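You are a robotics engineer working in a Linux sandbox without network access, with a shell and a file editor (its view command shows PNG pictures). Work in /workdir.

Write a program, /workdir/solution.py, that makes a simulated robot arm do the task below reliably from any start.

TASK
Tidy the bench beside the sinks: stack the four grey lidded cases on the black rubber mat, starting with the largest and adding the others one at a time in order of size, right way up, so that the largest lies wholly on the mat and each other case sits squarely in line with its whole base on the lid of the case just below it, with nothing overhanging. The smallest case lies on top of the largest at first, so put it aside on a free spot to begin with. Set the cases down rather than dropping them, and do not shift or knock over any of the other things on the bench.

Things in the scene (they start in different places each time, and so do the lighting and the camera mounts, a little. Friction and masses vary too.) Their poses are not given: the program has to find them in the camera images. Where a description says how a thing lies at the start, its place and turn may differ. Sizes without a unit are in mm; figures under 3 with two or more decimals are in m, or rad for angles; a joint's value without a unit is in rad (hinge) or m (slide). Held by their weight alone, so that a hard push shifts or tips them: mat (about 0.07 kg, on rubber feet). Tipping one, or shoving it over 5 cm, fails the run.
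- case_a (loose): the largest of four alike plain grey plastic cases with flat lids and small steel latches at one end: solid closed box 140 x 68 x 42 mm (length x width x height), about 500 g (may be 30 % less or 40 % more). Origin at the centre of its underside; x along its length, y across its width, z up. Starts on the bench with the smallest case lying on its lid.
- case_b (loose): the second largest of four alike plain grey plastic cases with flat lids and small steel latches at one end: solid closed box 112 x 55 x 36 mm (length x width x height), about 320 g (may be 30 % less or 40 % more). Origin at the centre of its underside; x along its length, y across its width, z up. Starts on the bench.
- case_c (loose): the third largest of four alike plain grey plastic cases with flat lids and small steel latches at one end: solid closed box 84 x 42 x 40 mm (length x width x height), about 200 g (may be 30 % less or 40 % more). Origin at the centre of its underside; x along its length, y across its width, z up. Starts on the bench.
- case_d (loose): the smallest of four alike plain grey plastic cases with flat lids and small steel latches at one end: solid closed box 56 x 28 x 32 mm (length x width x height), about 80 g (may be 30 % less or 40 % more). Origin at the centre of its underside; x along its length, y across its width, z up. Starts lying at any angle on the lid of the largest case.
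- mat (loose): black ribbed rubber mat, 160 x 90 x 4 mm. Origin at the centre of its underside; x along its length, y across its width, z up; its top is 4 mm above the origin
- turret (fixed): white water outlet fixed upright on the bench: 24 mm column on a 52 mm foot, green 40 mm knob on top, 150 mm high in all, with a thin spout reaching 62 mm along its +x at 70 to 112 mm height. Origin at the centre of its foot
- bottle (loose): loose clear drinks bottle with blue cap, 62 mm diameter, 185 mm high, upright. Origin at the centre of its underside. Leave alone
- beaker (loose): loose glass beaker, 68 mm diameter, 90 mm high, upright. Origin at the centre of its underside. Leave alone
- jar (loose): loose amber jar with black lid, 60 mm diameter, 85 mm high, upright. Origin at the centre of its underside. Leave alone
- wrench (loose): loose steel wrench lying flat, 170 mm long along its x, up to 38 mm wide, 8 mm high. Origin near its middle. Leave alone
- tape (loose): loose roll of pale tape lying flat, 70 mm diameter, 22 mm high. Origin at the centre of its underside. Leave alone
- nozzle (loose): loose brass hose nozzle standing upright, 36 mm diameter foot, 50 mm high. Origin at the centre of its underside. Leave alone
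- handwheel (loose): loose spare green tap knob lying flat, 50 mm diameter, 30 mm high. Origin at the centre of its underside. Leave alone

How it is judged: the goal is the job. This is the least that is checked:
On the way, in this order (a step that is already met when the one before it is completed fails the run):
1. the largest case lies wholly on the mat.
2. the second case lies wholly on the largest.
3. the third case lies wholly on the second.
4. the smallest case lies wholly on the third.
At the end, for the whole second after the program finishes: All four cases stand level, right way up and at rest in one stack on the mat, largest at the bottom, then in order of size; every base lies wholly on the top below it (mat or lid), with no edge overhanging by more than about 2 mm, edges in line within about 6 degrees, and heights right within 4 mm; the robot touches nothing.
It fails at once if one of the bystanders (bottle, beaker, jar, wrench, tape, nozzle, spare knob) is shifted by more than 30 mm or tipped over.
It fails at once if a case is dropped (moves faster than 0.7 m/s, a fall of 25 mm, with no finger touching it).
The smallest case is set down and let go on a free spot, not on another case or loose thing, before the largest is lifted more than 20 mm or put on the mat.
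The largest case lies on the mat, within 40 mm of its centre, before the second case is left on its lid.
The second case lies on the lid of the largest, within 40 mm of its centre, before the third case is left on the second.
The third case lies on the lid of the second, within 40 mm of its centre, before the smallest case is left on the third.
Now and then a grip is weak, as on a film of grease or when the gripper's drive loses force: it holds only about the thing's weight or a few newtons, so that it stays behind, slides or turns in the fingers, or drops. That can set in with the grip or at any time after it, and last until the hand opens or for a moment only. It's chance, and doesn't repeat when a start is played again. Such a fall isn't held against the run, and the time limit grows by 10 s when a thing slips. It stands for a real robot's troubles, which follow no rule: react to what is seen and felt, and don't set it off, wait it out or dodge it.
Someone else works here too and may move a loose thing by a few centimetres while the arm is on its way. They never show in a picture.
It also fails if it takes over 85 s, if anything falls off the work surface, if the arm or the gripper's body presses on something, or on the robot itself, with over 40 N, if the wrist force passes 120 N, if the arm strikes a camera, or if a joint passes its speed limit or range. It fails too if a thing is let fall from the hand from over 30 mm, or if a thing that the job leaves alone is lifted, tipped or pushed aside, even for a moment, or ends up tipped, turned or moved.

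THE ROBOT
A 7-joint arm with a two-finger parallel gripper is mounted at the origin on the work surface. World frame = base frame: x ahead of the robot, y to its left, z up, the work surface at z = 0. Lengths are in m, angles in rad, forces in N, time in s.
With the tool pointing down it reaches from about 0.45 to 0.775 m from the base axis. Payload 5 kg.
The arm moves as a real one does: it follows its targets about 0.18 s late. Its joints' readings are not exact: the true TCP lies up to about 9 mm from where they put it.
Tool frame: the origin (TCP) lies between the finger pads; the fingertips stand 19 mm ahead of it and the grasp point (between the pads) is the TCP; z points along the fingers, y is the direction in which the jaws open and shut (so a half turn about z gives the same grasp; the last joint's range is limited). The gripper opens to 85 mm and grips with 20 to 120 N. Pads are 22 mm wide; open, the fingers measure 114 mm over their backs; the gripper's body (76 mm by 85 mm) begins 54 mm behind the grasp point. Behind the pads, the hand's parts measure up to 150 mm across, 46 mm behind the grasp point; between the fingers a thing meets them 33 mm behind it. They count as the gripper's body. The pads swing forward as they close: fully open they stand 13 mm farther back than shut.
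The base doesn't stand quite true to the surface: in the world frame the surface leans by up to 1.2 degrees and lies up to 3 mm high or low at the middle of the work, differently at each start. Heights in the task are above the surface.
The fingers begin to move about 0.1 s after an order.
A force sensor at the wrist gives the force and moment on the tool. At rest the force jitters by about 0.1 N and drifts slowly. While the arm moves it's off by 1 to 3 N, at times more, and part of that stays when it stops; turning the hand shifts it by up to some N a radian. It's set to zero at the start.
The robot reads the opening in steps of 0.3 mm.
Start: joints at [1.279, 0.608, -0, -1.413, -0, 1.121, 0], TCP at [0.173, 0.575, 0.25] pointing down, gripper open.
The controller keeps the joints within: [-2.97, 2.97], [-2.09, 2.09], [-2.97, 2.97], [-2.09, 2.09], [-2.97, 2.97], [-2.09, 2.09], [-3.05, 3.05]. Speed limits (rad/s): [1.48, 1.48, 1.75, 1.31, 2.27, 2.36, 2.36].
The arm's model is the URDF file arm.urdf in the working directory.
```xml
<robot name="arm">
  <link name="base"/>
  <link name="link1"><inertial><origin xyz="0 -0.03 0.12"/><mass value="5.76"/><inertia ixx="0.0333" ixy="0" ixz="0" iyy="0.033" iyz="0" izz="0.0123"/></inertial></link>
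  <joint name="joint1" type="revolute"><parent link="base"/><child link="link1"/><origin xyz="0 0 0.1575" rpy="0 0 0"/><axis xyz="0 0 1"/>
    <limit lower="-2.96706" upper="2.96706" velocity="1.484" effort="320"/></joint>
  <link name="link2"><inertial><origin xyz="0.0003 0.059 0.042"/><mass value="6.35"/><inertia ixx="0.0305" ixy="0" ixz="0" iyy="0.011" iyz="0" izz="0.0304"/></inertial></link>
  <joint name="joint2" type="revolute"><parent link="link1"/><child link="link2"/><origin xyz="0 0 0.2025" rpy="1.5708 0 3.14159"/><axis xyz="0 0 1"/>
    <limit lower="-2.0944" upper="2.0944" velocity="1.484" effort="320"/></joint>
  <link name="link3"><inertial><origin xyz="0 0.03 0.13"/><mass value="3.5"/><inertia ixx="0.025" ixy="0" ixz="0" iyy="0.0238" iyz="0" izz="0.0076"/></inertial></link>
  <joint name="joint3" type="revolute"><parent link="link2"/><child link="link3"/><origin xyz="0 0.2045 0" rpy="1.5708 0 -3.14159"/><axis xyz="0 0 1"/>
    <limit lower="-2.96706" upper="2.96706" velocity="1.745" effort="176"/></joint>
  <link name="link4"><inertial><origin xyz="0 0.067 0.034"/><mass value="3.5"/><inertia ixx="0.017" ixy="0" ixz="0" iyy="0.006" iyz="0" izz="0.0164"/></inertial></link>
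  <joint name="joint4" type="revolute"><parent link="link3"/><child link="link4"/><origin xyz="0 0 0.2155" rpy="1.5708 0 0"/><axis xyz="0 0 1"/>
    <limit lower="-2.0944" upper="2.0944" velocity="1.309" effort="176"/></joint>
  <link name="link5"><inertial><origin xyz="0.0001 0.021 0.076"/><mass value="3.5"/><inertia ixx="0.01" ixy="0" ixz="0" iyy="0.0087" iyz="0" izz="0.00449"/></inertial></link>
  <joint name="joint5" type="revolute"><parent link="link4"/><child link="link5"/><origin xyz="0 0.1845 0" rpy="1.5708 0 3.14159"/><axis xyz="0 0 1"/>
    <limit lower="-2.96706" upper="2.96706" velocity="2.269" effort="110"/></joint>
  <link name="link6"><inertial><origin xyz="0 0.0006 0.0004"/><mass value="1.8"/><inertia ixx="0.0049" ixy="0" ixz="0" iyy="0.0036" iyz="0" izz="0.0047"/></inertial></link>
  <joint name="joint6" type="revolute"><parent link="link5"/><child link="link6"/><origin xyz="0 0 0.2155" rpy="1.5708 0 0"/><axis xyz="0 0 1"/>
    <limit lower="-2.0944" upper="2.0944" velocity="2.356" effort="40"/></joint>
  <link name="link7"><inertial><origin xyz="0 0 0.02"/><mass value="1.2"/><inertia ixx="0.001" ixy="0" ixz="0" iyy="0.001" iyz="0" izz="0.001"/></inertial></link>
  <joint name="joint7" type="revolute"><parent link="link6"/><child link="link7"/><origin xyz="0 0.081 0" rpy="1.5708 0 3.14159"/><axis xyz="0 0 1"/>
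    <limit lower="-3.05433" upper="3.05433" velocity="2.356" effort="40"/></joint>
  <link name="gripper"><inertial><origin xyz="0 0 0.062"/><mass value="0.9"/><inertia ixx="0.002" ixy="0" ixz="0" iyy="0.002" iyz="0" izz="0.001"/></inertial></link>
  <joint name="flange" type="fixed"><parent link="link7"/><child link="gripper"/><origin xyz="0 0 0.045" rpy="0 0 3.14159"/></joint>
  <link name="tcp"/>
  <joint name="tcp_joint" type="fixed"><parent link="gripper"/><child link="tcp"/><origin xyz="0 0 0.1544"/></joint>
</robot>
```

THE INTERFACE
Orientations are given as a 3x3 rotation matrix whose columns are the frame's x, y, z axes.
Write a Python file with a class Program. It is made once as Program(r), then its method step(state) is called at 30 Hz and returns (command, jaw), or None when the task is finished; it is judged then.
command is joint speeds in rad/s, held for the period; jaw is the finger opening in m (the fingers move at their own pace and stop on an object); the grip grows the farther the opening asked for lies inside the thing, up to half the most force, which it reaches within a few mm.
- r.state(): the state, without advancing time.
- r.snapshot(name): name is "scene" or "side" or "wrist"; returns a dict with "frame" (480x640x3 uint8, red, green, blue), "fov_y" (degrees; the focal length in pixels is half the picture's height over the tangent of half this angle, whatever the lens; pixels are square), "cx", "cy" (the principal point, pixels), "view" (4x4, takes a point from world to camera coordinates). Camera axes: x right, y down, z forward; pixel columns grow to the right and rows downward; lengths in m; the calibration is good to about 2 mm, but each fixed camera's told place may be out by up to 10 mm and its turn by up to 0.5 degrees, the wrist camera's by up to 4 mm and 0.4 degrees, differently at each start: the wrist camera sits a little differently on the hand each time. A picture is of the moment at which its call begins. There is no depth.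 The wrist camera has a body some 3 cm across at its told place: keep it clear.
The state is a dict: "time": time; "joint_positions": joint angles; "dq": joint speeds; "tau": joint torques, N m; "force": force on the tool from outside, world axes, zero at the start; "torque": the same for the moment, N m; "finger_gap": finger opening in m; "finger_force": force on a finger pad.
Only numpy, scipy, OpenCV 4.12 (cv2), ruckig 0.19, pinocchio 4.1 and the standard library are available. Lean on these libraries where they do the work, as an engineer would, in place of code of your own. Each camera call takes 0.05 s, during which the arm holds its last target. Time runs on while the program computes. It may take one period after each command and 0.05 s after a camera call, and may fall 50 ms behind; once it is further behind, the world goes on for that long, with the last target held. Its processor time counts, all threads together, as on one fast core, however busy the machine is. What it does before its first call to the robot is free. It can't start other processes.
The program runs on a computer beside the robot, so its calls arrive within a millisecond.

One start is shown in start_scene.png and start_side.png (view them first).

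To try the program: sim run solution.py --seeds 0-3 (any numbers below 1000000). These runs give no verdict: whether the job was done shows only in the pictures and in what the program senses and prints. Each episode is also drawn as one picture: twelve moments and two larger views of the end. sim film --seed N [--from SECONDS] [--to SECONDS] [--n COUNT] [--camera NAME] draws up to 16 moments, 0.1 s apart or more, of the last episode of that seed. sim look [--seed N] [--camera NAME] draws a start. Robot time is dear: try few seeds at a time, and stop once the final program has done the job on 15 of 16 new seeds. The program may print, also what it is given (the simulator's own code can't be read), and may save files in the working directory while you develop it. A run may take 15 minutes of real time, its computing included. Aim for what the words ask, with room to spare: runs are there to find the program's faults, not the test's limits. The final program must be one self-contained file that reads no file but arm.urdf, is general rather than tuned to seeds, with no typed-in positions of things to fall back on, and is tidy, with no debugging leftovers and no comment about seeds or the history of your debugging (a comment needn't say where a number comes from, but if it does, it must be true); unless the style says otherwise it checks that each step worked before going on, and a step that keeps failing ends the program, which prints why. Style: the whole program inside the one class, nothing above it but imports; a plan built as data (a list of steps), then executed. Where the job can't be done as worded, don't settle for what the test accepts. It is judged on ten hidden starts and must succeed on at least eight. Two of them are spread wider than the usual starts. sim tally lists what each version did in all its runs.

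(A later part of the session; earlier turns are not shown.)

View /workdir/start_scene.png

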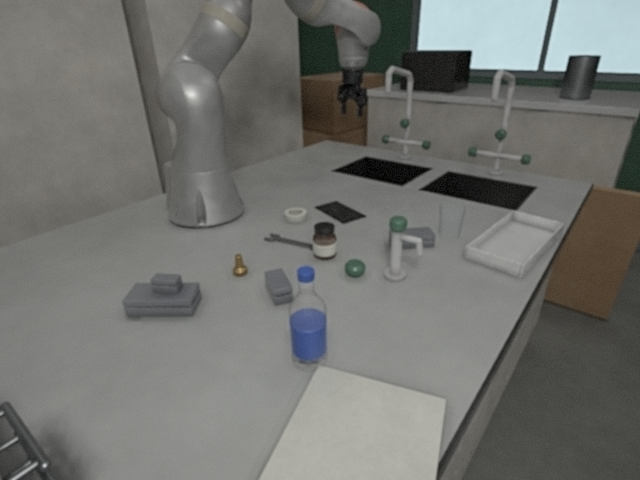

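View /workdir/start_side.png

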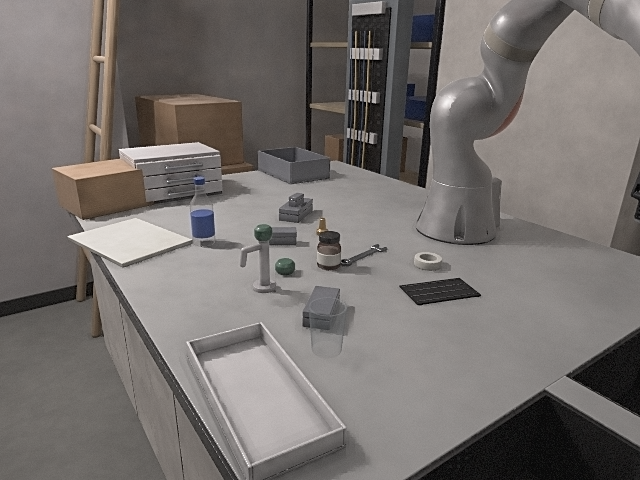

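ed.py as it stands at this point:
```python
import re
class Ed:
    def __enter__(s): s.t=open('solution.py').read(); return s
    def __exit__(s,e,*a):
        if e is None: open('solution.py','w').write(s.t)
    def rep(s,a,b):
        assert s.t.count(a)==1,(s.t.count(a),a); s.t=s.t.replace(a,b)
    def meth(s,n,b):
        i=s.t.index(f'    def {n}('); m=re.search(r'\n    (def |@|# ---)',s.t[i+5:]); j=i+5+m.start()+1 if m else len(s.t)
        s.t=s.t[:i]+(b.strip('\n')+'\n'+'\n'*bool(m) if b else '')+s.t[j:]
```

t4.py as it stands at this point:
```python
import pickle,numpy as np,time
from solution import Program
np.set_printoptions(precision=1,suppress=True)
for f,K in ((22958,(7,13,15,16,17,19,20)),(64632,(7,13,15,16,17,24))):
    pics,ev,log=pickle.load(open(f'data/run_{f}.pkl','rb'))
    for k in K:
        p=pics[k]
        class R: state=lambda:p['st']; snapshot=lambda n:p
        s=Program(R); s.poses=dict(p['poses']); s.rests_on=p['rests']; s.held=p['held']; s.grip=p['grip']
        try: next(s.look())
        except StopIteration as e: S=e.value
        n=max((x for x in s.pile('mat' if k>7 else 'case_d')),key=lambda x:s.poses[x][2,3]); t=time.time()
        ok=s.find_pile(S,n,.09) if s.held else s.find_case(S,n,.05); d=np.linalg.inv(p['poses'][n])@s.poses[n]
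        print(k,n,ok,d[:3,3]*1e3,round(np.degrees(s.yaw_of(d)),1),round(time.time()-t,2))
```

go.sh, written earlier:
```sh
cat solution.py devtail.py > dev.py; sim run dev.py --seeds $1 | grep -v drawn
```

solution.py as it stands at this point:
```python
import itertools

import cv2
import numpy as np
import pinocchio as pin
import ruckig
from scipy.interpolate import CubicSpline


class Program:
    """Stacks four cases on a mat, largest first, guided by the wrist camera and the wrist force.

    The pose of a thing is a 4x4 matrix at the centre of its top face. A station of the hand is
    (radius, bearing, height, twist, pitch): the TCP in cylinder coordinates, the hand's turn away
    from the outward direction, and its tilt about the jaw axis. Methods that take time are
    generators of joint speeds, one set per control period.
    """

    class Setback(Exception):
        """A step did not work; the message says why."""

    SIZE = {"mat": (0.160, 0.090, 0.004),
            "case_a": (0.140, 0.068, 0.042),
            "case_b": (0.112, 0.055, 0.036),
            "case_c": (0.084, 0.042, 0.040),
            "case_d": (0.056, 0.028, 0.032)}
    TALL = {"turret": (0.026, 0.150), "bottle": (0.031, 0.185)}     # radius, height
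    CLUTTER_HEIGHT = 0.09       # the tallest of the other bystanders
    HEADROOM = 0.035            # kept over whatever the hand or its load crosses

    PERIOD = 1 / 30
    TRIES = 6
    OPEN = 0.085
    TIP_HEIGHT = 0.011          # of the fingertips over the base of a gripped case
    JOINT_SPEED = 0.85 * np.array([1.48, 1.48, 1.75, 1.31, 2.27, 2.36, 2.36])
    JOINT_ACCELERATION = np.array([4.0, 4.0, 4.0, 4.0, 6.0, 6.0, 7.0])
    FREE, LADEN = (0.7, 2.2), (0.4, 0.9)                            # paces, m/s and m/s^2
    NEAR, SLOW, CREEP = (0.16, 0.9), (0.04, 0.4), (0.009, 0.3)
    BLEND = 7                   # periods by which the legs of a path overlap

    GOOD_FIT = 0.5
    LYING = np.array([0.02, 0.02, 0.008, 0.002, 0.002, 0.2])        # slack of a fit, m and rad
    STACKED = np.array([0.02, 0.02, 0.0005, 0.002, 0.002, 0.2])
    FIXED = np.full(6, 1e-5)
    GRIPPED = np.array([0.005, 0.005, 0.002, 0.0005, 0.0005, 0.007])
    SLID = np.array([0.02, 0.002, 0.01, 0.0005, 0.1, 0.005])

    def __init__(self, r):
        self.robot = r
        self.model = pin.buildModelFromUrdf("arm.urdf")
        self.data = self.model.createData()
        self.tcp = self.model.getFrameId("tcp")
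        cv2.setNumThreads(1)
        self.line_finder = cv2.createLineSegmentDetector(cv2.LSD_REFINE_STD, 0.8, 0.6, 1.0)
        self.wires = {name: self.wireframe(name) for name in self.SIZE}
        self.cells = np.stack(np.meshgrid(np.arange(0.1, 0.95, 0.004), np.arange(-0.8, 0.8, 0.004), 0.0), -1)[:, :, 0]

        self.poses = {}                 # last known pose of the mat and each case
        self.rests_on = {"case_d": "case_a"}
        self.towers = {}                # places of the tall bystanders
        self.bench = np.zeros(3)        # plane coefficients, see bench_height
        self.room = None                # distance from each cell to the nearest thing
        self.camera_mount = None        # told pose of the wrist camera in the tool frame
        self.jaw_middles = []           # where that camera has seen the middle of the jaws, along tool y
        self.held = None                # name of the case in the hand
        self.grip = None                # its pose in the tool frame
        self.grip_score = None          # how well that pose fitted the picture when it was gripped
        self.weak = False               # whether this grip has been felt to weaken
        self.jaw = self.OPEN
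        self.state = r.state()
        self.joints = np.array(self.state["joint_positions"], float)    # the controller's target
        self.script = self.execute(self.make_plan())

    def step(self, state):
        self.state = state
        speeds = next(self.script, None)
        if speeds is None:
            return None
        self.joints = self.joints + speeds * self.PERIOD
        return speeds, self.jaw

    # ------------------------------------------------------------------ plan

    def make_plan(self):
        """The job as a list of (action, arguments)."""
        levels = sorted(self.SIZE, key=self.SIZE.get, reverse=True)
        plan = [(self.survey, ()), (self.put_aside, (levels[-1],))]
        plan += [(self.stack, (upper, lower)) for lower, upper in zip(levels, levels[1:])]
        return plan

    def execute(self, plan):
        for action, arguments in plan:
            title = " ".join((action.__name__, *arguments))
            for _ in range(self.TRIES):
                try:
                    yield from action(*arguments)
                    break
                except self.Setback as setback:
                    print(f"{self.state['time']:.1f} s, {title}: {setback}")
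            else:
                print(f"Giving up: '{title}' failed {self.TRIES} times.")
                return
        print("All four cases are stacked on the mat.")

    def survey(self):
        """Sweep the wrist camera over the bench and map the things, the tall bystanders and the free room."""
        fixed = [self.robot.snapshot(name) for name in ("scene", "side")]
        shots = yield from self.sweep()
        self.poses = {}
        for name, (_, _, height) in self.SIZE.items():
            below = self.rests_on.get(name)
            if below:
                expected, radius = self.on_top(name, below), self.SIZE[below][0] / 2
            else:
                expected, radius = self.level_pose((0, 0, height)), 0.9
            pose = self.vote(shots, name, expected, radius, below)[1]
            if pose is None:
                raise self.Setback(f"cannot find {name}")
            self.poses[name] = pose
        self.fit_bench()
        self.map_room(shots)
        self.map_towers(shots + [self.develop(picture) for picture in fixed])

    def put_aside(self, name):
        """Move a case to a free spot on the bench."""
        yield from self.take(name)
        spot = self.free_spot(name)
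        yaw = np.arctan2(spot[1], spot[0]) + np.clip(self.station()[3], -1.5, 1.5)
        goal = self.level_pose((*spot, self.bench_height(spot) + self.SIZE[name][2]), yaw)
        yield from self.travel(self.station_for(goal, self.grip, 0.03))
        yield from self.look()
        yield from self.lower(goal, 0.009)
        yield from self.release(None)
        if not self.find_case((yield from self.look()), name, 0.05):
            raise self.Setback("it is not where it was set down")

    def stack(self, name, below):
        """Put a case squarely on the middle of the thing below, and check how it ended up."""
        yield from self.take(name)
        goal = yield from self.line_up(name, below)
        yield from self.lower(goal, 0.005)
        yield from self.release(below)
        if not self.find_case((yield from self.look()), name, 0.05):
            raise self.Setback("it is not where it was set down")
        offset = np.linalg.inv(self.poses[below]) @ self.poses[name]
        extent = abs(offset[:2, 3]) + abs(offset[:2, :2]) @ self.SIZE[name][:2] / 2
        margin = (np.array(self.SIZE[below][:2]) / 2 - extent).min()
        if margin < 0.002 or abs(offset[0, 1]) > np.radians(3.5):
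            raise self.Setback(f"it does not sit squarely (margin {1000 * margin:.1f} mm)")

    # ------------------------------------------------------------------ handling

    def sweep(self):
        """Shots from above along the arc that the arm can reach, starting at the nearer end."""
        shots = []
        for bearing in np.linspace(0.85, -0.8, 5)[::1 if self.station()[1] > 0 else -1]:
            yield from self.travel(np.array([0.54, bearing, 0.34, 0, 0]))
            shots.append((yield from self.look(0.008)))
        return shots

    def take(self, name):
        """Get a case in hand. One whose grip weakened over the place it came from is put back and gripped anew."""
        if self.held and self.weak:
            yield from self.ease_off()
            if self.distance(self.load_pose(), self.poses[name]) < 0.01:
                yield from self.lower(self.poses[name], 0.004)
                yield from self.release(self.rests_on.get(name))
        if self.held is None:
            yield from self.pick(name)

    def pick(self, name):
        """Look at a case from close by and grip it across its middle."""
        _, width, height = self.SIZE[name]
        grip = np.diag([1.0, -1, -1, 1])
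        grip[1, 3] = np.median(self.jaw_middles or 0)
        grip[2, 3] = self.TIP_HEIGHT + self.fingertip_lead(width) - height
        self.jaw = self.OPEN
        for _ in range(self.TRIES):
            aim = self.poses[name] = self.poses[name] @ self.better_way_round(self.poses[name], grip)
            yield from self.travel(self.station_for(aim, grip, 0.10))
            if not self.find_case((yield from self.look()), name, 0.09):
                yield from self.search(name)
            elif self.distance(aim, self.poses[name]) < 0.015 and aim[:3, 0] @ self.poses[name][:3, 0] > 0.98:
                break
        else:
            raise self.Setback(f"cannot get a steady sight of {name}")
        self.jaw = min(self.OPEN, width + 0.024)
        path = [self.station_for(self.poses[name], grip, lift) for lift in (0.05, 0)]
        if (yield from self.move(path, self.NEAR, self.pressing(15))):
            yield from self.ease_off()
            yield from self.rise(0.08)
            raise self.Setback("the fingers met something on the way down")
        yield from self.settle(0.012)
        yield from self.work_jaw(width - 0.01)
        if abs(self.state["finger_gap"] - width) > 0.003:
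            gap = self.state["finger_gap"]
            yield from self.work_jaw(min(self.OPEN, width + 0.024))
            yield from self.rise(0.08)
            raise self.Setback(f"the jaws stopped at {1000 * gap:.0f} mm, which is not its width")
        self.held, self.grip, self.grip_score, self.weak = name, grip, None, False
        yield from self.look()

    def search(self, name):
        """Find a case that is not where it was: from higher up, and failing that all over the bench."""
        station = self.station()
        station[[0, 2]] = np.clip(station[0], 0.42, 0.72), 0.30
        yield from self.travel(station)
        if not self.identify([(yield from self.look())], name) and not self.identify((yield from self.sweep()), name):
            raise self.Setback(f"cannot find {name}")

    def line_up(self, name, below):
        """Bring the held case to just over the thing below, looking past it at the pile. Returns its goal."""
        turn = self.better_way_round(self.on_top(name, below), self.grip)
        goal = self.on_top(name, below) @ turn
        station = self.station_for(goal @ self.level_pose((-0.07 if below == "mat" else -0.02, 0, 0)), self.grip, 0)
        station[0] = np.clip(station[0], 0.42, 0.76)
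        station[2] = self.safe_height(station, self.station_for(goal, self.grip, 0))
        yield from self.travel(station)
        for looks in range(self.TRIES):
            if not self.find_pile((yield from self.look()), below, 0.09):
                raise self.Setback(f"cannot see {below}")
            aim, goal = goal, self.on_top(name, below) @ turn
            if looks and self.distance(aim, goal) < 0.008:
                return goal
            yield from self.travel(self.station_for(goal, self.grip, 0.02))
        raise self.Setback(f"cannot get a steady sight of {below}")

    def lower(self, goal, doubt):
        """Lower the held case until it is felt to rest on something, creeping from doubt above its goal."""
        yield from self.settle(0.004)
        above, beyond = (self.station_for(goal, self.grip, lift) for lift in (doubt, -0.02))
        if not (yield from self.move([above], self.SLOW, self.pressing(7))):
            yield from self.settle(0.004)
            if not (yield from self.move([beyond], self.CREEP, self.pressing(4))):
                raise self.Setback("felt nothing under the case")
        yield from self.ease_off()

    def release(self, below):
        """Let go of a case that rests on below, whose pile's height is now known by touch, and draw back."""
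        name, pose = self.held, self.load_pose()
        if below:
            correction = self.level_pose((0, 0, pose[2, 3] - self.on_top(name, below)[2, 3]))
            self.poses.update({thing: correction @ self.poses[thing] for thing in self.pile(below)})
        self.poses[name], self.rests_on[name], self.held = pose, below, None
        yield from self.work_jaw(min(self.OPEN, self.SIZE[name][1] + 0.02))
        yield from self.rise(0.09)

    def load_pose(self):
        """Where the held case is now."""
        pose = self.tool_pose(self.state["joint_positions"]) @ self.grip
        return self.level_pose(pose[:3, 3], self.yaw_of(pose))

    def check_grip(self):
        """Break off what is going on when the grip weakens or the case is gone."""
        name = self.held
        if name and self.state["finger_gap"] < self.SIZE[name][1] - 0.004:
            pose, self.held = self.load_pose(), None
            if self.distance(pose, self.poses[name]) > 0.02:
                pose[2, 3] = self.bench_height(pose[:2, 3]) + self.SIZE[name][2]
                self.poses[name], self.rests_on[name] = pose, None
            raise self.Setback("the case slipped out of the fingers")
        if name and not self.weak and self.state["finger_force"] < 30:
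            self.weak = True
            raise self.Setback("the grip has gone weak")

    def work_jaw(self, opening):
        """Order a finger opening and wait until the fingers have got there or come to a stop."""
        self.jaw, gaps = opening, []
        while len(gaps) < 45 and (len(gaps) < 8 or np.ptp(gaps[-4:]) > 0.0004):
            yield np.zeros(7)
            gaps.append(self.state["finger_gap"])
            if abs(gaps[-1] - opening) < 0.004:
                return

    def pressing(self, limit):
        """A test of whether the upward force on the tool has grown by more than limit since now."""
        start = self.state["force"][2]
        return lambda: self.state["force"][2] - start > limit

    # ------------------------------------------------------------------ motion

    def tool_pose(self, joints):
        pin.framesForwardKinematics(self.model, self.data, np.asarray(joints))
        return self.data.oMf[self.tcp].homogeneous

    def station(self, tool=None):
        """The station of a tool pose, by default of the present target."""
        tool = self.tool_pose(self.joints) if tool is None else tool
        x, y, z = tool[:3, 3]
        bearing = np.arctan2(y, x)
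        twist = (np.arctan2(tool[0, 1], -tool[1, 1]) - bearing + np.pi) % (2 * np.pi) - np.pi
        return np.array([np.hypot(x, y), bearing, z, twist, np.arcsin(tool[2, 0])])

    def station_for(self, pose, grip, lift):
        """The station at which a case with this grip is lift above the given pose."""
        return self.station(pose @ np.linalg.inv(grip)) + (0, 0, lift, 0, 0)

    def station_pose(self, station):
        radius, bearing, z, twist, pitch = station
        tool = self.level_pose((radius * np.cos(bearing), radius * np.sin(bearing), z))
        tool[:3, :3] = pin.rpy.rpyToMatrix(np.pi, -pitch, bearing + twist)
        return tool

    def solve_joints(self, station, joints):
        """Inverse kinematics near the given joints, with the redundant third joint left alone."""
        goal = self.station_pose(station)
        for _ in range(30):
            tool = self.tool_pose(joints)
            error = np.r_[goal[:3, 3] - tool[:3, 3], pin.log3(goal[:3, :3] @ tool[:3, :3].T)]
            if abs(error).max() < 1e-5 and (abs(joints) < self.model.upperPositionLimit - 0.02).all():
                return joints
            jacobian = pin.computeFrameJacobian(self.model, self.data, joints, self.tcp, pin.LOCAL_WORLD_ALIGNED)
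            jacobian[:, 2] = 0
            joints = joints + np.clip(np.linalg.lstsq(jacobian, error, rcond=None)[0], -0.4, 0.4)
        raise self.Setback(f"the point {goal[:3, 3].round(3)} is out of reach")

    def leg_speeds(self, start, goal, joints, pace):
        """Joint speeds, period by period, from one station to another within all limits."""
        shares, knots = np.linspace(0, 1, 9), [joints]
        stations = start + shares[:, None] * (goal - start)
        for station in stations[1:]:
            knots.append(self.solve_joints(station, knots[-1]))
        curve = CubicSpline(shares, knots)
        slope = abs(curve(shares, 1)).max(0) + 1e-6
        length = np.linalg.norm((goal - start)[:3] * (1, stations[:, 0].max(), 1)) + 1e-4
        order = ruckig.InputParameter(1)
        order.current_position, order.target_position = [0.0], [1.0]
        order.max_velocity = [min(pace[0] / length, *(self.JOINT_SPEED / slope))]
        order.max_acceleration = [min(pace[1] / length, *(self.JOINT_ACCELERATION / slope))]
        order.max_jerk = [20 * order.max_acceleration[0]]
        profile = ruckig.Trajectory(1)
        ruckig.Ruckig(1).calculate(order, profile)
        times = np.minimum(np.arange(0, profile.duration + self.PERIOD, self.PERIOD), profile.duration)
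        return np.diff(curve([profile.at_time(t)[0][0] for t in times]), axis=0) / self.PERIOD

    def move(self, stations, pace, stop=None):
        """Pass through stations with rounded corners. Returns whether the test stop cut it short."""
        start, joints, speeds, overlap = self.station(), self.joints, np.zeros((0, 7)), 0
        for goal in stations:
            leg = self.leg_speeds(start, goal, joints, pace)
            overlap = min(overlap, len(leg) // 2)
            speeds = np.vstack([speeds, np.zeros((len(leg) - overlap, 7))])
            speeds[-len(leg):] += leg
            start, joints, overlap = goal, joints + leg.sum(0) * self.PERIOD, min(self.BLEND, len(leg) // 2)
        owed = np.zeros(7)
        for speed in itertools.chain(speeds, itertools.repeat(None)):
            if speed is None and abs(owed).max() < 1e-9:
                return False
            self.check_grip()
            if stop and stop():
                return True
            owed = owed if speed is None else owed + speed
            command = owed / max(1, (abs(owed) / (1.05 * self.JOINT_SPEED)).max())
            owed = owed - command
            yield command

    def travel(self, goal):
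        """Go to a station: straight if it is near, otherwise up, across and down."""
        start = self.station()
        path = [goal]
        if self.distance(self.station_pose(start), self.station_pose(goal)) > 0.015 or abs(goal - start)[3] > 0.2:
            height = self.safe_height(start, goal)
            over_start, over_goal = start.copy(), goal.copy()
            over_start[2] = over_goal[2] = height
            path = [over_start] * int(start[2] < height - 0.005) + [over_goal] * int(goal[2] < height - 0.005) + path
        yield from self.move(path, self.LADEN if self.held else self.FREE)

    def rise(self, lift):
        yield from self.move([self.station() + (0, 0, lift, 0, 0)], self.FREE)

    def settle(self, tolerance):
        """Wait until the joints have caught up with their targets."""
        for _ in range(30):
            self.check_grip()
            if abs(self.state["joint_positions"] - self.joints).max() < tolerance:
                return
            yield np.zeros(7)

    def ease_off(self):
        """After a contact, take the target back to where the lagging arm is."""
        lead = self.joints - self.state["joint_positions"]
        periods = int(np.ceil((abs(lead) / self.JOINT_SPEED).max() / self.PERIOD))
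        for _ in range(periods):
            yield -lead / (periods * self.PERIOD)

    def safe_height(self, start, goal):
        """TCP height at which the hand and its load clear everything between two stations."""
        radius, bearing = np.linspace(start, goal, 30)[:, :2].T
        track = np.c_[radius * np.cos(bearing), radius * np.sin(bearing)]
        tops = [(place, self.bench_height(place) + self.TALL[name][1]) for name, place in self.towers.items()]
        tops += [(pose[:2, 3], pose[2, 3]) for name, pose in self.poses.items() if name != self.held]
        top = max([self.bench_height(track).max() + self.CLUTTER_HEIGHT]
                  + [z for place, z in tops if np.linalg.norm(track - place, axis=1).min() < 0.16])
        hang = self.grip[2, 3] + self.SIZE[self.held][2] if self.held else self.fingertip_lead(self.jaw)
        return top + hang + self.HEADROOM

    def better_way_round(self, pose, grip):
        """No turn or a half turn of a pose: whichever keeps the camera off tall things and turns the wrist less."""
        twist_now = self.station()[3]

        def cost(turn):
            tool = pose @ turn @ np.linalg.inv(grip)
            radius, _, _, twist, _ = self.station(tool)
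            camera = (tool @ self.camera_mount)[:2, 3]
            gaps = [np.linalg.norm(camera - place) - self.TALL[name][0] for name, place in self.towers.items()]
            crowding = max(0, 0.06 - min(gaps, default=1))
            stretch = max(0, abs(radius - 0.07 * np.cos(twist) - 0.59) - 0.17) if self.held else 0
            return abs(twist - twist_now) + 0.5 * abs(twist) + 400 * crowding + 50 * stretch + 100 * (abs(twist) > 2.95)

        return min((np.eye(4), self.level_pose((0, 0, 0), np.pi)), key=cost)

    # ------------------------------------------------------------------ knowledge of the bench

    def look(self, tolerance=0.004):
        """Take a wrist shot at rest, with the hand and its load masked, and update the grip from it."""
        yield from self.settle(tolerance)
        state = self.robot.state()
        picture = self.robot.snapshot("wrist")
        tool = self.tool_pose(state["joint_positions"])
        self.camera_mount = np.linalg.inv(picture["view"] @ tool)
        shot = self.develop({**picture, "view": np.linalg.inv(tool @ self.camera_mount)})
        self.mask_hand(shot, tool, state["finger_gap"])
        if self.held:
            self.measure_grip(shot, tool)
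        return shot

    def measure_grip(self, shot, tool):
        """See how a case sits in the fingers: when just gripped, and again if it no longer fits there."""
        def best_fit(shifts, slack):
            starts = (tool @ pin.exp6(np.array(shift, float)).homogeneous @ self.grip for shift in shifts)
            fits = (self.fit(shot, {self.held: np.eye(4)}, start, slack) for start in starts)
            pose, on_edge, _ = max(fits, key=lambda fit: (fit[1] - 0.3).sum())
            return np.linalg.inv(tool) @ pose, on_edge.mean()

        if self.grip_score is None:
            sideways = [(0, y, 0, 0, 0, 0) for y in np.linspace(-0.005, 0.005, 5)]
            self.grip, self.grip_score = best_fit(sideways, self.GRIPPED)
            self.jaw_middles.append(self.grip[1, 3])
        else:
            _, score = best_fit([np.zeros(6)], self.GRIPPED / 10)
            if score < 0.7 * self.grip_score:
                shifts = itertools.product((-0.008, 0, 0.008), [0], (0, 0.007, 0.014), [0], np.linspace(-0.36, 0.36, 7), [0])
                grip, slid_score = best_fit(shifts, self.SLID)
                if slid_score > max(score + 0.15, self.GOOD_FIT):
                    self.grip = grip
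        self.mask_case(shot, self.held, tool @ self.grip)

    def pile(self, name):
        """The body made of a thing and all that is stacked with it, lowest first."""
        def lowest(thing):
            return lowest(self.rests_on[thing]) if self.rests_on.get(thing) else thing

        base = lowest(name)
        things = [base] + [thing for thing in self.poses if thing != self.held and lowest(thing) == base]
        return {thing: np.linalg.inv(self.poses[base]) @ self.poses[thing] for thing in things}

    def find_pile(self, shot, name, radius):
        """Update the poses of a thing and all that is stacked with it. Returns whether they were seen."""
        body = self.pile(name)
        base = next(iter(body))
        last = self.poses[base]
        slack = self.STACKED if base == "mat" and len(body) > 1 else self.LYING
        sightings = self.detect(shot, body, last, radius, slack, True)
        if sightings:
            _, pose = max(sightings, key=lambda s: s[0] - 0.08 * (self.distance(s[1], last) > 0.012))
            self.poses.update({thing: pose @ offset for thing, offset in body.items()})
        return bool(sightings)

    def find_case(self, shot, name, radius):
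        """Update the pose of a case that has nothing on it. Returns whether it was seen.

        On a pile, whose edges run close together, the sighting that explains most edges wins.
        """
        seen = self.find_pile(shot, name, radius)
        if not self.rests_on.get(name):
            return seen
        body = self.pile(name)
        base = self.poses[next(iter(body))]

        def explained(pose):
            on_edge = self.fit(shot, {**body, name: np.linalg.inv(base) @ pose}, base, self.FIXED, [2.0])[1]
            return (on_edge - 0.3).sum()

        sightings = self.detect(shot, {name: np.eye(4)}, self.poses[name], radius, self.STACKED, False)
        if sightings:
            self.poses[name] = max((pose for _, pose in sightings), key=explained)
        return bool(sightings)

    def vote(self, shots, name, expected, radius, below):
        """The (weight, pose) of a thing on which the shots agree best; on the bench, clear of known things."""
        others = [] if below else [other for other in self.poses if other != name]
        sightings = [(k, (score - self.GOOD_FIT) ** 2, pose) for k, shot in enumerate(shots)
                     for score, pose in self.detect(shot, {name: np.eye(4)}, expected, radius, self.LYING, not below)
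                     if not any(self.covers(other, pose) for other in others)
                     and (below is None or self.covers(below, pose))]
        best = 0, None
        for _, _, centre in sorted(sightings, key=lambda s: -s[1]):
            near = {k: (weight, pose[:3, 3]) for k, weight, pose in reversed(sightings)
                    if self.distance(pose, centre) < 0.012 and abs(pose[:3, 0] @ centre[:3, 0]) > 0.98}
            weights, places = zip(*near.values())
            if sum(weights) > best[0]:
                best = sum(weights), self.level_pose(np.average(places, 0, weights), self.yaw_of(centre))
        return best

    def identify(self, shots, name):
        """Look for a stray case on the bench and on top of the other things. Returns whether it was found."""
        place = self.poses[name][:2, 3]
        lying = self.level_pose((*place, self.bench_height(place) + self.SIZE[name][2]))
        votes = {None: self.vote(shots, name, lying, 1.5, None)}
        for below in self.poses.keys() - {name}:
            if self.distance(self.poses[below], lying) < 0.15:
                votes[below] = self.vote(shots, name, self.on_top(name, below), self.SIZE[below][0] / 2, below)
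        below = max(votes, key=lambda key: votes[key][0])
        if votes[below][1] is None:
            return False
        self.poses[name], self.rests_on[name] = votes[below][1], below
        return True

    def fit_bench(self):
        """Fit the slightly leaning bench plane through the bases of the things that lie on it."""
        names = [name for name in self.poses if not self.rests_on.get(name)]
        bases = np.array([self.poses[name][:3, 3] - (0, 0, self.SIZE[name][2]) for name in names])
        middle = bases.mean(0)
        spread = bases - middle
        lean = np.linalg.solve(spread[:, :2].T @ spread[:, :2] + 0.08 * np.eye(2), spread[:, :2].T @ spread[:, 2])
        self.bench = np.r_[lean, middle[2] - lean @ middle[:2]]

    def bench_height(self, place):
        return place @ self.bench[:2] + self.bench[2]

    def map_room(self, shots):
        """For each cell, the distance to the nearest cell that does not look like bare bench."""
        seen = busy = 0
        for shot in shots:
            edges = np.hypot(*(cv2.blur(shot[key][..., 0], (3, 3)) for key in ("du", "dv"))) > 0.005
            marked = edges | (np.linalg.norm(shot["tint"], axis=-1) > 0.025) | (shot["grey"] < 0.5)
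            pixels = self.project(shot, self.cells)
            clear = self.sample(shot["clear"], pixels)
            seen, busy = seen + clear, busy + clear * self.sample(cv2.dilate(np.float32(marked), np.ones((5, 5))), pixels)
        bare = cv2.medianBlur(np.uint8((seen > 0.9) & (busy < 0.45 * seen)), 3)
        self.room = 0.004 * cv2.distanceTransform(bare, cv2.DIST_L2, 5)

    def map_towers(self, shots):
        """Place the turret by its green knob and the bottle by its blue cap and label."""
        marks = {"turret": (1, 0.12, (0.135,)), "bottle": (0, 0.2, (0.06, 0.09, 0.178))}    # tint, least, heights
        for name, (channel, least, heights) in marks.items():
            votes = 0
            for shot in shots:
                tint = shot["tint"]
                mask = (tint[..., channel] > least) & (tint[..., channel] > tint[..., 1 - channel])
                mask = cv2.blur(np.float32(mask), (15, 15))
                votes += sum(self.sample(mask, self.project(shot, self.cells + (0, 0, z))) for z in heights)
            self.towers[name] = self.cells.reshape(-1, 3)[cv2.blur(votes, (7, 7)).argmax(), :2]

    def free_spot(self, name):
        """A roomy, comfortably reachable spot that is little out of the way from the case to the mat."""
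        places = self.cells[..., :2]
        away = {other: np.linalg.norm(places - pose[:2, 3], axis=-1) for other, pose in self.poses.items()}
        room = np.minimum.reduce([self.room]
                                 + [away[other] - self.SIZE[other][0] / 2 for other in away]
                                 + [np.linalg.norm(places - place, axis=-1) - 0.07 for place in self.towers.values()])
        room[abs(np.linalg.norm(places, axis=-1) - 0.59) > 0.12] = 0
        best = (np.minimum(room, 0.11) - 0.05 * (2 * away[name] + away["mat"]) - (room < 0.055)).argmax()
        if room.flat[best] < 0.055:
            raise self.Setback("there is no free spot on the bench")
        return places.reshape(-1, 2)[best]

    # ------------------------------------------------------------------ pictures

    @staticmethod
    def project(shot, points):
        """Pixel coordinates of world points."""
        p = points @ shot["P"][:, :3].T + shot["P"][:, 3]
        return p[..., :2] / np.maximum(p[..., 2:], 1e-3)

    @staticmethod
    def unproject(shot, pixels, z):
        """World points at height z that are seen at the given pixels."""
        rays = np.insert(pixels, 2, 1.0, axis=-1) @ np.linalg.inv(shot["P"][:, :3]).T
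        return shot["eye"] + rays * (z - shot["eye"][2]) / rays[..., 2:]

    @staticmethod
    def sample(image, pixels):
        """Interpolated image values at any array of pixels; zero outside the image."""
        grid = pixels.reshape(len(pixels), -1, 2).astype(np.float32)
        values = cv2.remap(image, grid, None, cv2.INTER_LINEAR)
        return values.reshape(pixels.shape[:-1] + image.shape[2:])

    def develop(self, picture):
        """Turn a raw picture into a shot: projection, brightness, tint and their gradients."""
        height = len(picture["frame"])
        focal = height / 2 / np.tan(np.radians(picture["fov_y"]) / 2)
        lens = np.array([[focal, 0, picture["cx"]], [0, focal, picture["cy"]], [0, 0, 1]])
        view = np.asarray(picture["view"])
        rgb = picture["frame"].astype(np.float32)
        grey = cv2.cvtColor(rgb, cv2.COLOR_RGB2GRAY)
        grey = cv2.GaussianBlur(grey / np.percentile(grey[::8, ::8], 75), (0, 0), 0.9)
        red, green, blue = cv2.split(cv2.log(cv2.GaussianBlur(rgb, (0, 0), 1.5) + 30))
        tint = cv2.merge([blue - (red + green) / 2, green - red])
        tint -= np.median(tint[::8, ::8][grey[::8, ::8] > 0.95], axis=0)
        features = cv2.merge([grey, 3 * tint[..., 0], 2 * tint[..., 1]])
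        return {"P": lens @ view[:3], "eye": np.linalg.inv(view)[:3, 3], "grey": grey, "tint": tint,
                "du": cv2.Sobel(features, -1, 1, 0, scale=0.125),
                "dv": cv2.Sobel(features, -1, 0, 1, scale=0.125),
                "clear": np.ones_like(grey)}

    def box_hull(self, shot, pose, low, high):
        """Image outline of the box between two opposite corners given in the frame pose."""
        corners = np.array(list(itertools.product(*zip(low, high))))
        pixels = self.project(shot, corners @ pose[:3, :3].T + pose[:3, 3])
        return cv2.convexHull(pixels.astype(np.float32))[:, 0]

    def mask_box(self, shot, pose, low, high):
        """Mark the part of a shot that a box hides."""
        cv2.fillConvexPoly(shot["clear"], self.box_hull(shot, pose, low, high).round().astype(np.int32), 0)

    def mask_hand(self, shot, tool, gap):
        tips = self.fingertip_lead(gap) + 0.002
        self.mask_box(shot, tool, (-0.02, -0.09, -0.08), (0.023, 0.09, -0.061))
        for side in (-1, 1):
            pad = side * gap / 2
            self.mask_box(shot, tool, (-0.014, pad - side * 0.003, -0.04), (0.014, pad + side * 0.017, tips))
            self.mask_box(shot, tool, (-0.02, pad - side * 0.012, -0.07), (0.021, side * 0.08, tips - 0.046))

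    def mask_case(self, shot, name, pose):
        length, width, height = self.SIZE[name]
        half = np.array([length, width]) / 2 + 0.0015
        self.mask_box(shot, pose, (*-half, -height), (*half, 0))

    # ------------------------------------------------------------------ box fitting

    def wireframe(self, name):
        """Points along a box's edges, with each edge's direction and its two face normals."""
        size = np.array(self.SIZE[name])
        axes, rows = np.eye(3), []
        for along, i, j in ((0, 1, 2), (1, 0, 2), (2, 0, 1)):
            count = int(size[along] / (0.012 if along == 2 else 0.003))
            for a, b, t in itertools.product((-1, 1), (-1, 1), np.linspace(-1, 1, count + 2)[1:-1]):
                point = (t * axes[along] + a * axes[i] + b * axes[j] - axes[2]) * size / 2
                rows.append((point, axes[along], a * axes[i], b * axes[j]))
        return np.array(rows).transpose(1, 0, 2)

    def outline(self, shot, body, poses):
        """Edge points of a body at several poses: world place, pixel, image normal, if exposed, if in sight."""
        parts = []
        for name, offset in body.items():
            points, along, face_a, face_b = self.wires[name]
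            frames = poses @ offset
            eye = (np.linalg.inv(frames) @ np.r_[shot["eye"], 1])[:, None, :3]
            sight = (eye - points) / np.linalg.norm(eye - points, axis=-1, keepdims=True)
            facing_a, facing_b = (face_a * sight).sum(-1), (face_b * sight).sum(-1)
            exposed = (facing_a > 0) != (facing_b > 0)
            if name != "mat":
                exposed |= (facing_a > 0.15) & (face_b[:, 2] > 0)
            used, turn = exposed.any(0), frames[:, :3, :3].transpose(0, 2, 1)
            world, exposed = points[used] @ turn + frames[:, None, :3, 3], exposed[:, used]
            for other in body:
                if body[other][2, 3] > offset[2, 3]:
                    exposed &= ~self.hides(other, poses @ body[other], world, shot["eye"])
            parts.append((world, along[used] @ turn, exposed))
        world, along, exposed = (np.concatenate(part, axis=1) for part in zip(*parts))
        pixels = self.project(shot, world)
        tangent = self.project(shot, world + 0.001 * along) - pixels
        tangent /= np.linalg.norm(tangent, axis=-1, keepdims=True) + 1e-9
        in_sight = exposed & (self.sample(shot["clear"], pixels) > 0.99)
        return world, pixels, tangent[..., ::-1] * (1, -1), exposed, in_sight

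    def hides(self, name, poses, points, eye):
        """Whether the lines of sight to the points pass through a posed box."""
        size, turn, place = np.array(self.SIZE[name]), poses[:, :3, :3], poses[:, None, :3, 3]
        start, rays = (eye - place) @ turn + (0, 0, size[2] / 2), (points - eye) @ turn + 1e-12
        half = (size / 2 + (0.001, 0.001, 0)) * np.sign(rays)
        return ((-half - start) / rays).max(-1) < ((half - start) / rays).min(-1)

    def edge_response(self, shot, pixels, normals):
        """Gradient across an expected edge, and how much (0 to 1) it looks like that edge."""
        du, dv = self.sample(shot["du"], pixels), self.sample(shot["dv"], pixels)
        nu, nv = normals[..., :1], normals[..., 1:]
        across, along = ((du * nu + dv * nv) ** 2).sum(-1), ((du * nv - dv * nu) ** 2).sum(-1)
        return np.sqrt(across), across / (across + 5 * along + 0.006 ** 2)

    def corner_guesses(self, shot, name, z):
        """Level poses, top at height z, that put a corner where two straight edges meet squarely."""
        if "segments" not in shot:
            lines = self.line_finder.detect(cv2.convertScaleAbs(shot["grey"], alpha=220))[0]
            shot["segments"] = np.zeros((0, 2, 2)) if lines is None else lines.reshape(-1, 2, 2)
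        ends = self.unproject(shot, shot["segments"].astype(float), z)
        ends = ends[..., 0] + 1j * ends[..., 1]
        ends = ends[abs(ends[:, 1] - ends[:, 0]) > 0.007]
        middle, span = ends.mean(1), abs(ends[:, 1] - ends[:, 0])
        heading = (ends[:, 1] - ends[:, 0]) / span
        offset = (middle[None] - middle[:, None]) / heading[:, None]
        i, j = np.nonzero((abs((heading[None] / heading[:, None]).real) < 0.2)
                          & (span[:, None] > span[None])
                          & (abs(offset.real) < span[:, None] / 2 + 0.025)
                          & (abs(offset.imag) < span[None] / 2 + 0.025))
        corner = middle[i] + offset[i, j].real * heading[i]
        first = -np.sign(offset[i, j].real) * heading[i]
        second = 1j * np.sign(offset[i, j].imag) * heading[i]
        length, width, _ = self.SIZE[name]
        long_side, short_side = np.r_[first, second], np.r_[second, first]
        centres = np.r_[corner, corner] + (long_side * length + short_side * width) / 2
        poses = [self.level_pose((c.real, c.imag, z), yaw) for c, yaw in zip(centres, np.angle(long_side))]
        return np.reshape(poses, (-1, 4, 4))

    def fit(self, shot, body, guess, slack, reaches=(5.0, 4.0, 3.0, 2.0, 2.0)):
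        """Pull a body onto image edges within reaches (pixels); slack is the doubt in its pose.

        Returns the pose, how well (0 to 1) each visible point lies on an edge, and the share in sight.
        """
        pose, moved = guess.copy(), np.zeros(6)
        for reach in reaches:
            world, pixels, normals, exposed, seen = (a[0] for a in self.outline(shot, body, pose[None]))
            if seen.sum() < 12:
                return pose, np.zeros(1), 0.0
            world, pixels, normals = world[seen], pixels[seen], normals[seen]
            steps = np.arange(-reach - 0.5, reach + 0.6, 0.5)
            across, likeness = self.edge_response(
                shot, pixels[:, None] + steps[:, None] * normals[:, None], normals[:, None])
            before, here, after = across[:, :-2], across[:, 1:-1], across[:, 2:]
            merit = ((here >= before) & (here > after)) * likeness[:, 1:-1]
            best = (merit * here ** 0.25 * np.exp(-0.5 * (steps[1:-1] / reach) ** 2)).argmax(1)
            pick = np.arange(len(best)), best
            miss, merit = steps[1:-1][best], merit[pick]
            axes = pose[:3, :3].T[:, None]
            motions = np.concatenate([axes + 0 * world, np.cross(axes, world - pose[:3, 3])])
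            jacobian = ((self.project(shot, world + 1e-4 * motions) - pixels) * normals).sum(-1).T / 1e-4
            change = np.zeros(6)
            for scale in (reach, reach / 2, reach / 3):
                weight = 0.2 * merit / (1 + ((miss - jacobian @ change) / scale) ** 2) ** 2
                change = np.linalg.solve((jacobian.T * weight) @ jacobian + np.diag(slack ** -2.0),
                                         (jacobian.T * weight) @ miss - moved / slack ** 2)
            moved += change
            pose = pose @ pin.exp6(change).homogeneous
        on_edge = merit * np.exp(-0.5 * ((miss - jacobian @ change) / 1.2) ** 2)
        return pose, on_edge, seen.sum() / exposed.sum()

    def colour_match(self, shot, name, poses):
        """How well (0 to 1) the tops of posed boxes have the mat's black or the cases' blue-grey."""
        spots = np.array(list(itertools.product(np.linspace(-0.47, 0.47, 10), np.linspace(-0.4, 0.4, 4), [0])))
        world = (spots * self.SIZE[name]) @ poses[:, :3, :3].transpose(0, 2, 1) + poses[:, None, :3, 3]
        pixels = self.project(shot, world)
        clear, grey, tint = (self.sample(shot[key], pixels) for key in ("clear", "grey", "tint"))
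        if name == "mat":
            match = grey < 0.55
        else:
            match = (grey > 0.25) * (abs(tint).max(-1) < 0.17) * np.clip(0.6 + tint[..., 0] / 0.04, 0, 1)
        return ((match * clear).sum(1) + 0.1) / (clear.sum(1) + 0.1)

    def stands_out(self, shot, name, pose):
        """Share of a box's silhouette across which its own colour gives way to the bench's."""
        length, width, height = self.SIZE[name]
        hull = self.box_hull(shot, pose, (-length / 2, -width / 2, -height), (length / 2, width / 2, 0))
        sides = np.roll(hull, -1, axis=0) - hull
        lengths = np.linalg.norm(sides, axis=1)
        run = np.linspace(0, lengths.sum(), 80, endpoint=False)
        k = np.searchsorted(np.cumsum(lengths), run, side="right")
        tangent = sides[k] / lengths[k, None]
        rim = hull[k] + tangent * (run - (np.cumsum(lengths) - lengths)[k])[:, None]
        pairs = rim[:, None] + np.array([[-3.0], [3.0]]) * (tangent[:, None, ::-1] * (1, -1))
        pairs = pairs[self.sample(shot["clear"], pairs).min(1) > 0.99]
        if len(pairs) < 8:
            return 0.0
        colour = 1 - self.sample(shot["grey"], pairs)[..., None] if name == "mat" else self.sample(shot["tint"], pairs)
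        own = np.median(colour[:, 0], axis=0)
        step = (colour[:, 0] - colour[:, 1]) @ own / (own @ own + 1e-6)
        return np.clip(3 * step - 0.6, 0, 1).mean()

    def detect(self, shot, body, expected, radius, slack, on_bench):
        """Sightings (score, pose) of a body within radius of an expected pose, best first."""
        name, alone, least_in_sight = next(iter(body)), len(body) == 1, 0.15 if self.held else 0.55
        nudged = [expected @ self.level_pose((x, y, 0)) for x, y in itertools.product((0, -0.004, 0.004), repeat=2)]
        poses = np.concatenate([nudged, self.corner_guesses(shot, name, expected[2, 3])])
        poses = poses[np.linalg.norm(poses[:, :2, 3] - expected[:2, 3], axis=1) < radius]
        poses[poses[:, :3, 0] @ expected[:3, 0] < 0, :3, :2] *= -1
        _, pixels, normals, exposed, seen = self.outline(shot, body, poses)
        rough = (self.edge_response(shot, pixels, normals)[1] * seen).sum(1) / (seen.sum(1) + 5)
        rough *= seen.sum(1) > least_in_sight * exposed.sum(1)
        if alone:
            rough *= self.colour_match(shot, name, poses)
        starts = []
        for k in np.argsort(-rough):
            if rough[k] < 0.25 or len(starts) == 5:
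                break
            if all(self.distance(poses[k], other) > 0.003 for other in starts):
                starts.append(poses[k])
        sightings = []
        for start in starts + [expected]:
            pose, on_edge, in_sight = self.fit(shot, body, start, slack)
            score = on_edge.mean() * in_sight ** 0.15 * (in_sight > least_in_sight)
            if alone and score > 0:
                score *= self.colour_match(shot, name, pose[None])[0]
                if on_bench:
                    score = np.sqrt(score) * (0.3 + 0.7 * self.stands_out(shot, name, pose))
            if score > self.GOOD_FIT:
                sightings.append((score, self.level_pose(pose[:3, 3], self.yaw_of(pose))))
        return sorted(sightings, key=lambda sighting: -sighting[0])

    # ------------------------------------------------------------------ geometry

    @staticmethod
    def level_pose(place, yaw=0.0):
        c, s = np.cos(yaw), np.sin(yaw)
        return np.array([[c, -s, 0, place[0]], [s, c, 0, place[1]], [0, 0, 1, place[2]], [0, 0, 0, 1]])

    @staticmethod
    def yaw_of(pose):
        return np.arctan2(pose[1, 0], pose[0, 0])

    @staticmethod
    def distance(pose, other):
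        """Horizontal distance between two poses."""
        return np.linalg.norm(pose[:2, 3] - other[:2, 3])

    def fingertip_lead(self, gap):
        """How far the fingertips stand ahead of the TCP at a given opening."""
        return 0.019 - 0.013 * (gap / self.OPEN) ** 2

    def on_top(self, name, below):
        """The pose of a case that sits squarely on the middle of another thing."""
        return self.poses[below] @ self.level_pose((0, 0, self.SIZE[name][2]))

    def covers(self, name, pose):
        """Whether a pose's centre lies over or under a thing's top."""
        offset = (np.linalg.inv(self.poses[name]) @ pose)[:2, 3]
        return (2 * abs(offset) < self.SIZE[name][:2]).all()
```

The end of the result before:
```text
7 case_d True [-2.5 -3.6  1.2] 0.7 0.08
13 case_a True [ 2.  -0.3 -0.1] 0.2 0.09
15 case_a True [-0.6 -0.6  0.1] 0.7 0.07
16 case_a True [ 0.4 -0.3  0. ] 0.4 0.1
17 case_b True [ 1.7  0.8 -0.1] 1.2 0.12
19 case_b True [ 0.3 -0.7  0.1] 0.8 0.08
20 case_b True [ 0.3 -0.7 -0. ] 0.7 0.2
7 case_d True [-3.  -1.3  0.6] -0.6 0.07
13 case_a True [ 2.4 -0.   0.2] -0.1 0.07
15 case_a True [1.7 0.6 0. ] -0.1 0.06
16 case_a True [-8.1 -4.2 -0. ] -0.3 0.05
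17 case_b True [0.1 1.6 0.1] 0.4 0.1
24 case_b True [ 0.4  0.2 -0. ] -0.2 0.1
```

```bash
cd /workdir; python3 - <<'E'
from ed import Ed
with Ed() as e:
    e.rep('''            _, pose = max(sightings, key=lambda s: s[0] - 0.08 * (self.distance(s[1], last) > 0.012))
''','''            pose = sightings[0][1] if len(body) == 1 else max((pose for _, pose in sightings), key=merit)
''')
    e.rep('''        sightings = self.detect(shot, body, last, radius, slack, True)
''','''
        def merit(pose):
            return self.explained(shot, body, pose) * (1.0 if self.distance(pose, last) < 0.006 else 0.8)

        sightings = self.detect(shot, body, last, radius, slack, True)
''')
    e.rep('''        def explained(pose):
            on_edge = self.fit(shot, {**body, name: np.linalg.inv(base) @ pose}, base, self.FIXED, [2.0])[1]
            return (on_edge - 0.3).sum()
''','''        def merit(pose):
            return self.explained(shot, {**body, name: np.linalg.inv(base) @ pose}, base)
''')
    e.rep('key=explained)','key=merit)')
    e.rep('''seen.

        On a pile, whose edges run close together, the sighting that explains most edges wins.
        """''','''seen."""''')
    e.rep('''    def colour_match''','''    def explained(self, shot, body, pose):
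        """How much image edge a posed body accounts for, which tells the close parallel edges of a pile apart."""
        return (self.fit(shot, body, pose, self.FIXED, [2.0])[1] - 0.3).sum()

    def colour_match''')
E
python3 t4.py; sh go.sh 5-6
```

```text
7 case_d True [-2.5 -3.6  1.2] 0.7 0.09
13 case_a True [ 2.1 -0.3 -0.1] 0.1 0.12
15 case_a True [-0.6 -0.6  0.1] 0.7 0.08
16 case_a True [ 0.4 -0.1  0. ] 0.2 0.11
17 case_b True [ 1.7  0.8 -0.1] 1.2 0.15
19 case_b True [ 0.3 -0.7  0.1] 0.8 0.1
20 case_b True [ 0.3 -0.7 -0. ] 0.7 0.24
7 case_d True [-3.  -1.3  0.6] -0.6 0.1
13 case_a True [ 2.4 -0.   0.2] -0.1 0.1
15 case_a True [1.7 0.6 0. ] -0.1 0.07
16 case_a True [ 0.3 -4.2 -0. ] -0.3 0.07
17 case_b True [0.1 1.6 0.1] 0.4 0.16
24 case_b True [ 0.4  0.2 -0. ] -0.2 0.13
seed 5: ran (56.21 s, 3.27 s of it while the program computed)
  peaks (forces smoothed over 0.04 s; joint_speed as a share of its limit): {'wrist_N': 116.05, 'joint_speed': 0.85}
  printed:
      24.9 case_a [ 0.5 -0.2 42.2] -0.2
      33.0 case_b [ 1.1 -0.1 35.9] -0.0
    36.9 s, stack case_c case_b: the jaws stopped at 58 mm, which is not its width
      45.4 case_c [ 1.   0.1 40. ] -0.3
      54.7 case_d [ 0.3 -0.4 32. ] -0.5
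    All four cases are stacked on the mat.
    id 22958
seed 6: ran (73.7 s, 3.97 s of it while the program computed)
  peaks (forces smoothed over 0.04 s; joint_speed as a share of its limit): {'wrist_N': 30.3, 'joint_speed': 0.85}
  printed:
      24.3 case_a [-0.1 -0.2 42.1] -0.1
      33.3 case_b [-0.2 -0.2 35.9] 0.0
    38.1 s, stack case_c case_b: the grip has gone weak
      42.9 case_c [ 0.9  0.2 39.9] 0.3
    55.0 s, stack case_d case_c: it does not sit squarely (margin 0.3 mm)
    58.5 s, stack case_d case_c: the jaws stopped at 38 mm, which is not its width
    61.1 s, stack case_d case_c: the jaws stopped at 38 mm, which is not its width
    63.7 s, stack case_d case_c: the jaws stopped at 38 mm, which is not its width
    66.4 s, stack case_d case_c: the jaws stopped at 38 mm, which is not its width
    72.4 s, stack case_d case_c: the jaws stopped at 38 mm, which is not its width
    Giving up: 'stack case_d case_c' failed 6 times.
    id 64632
2 run
```

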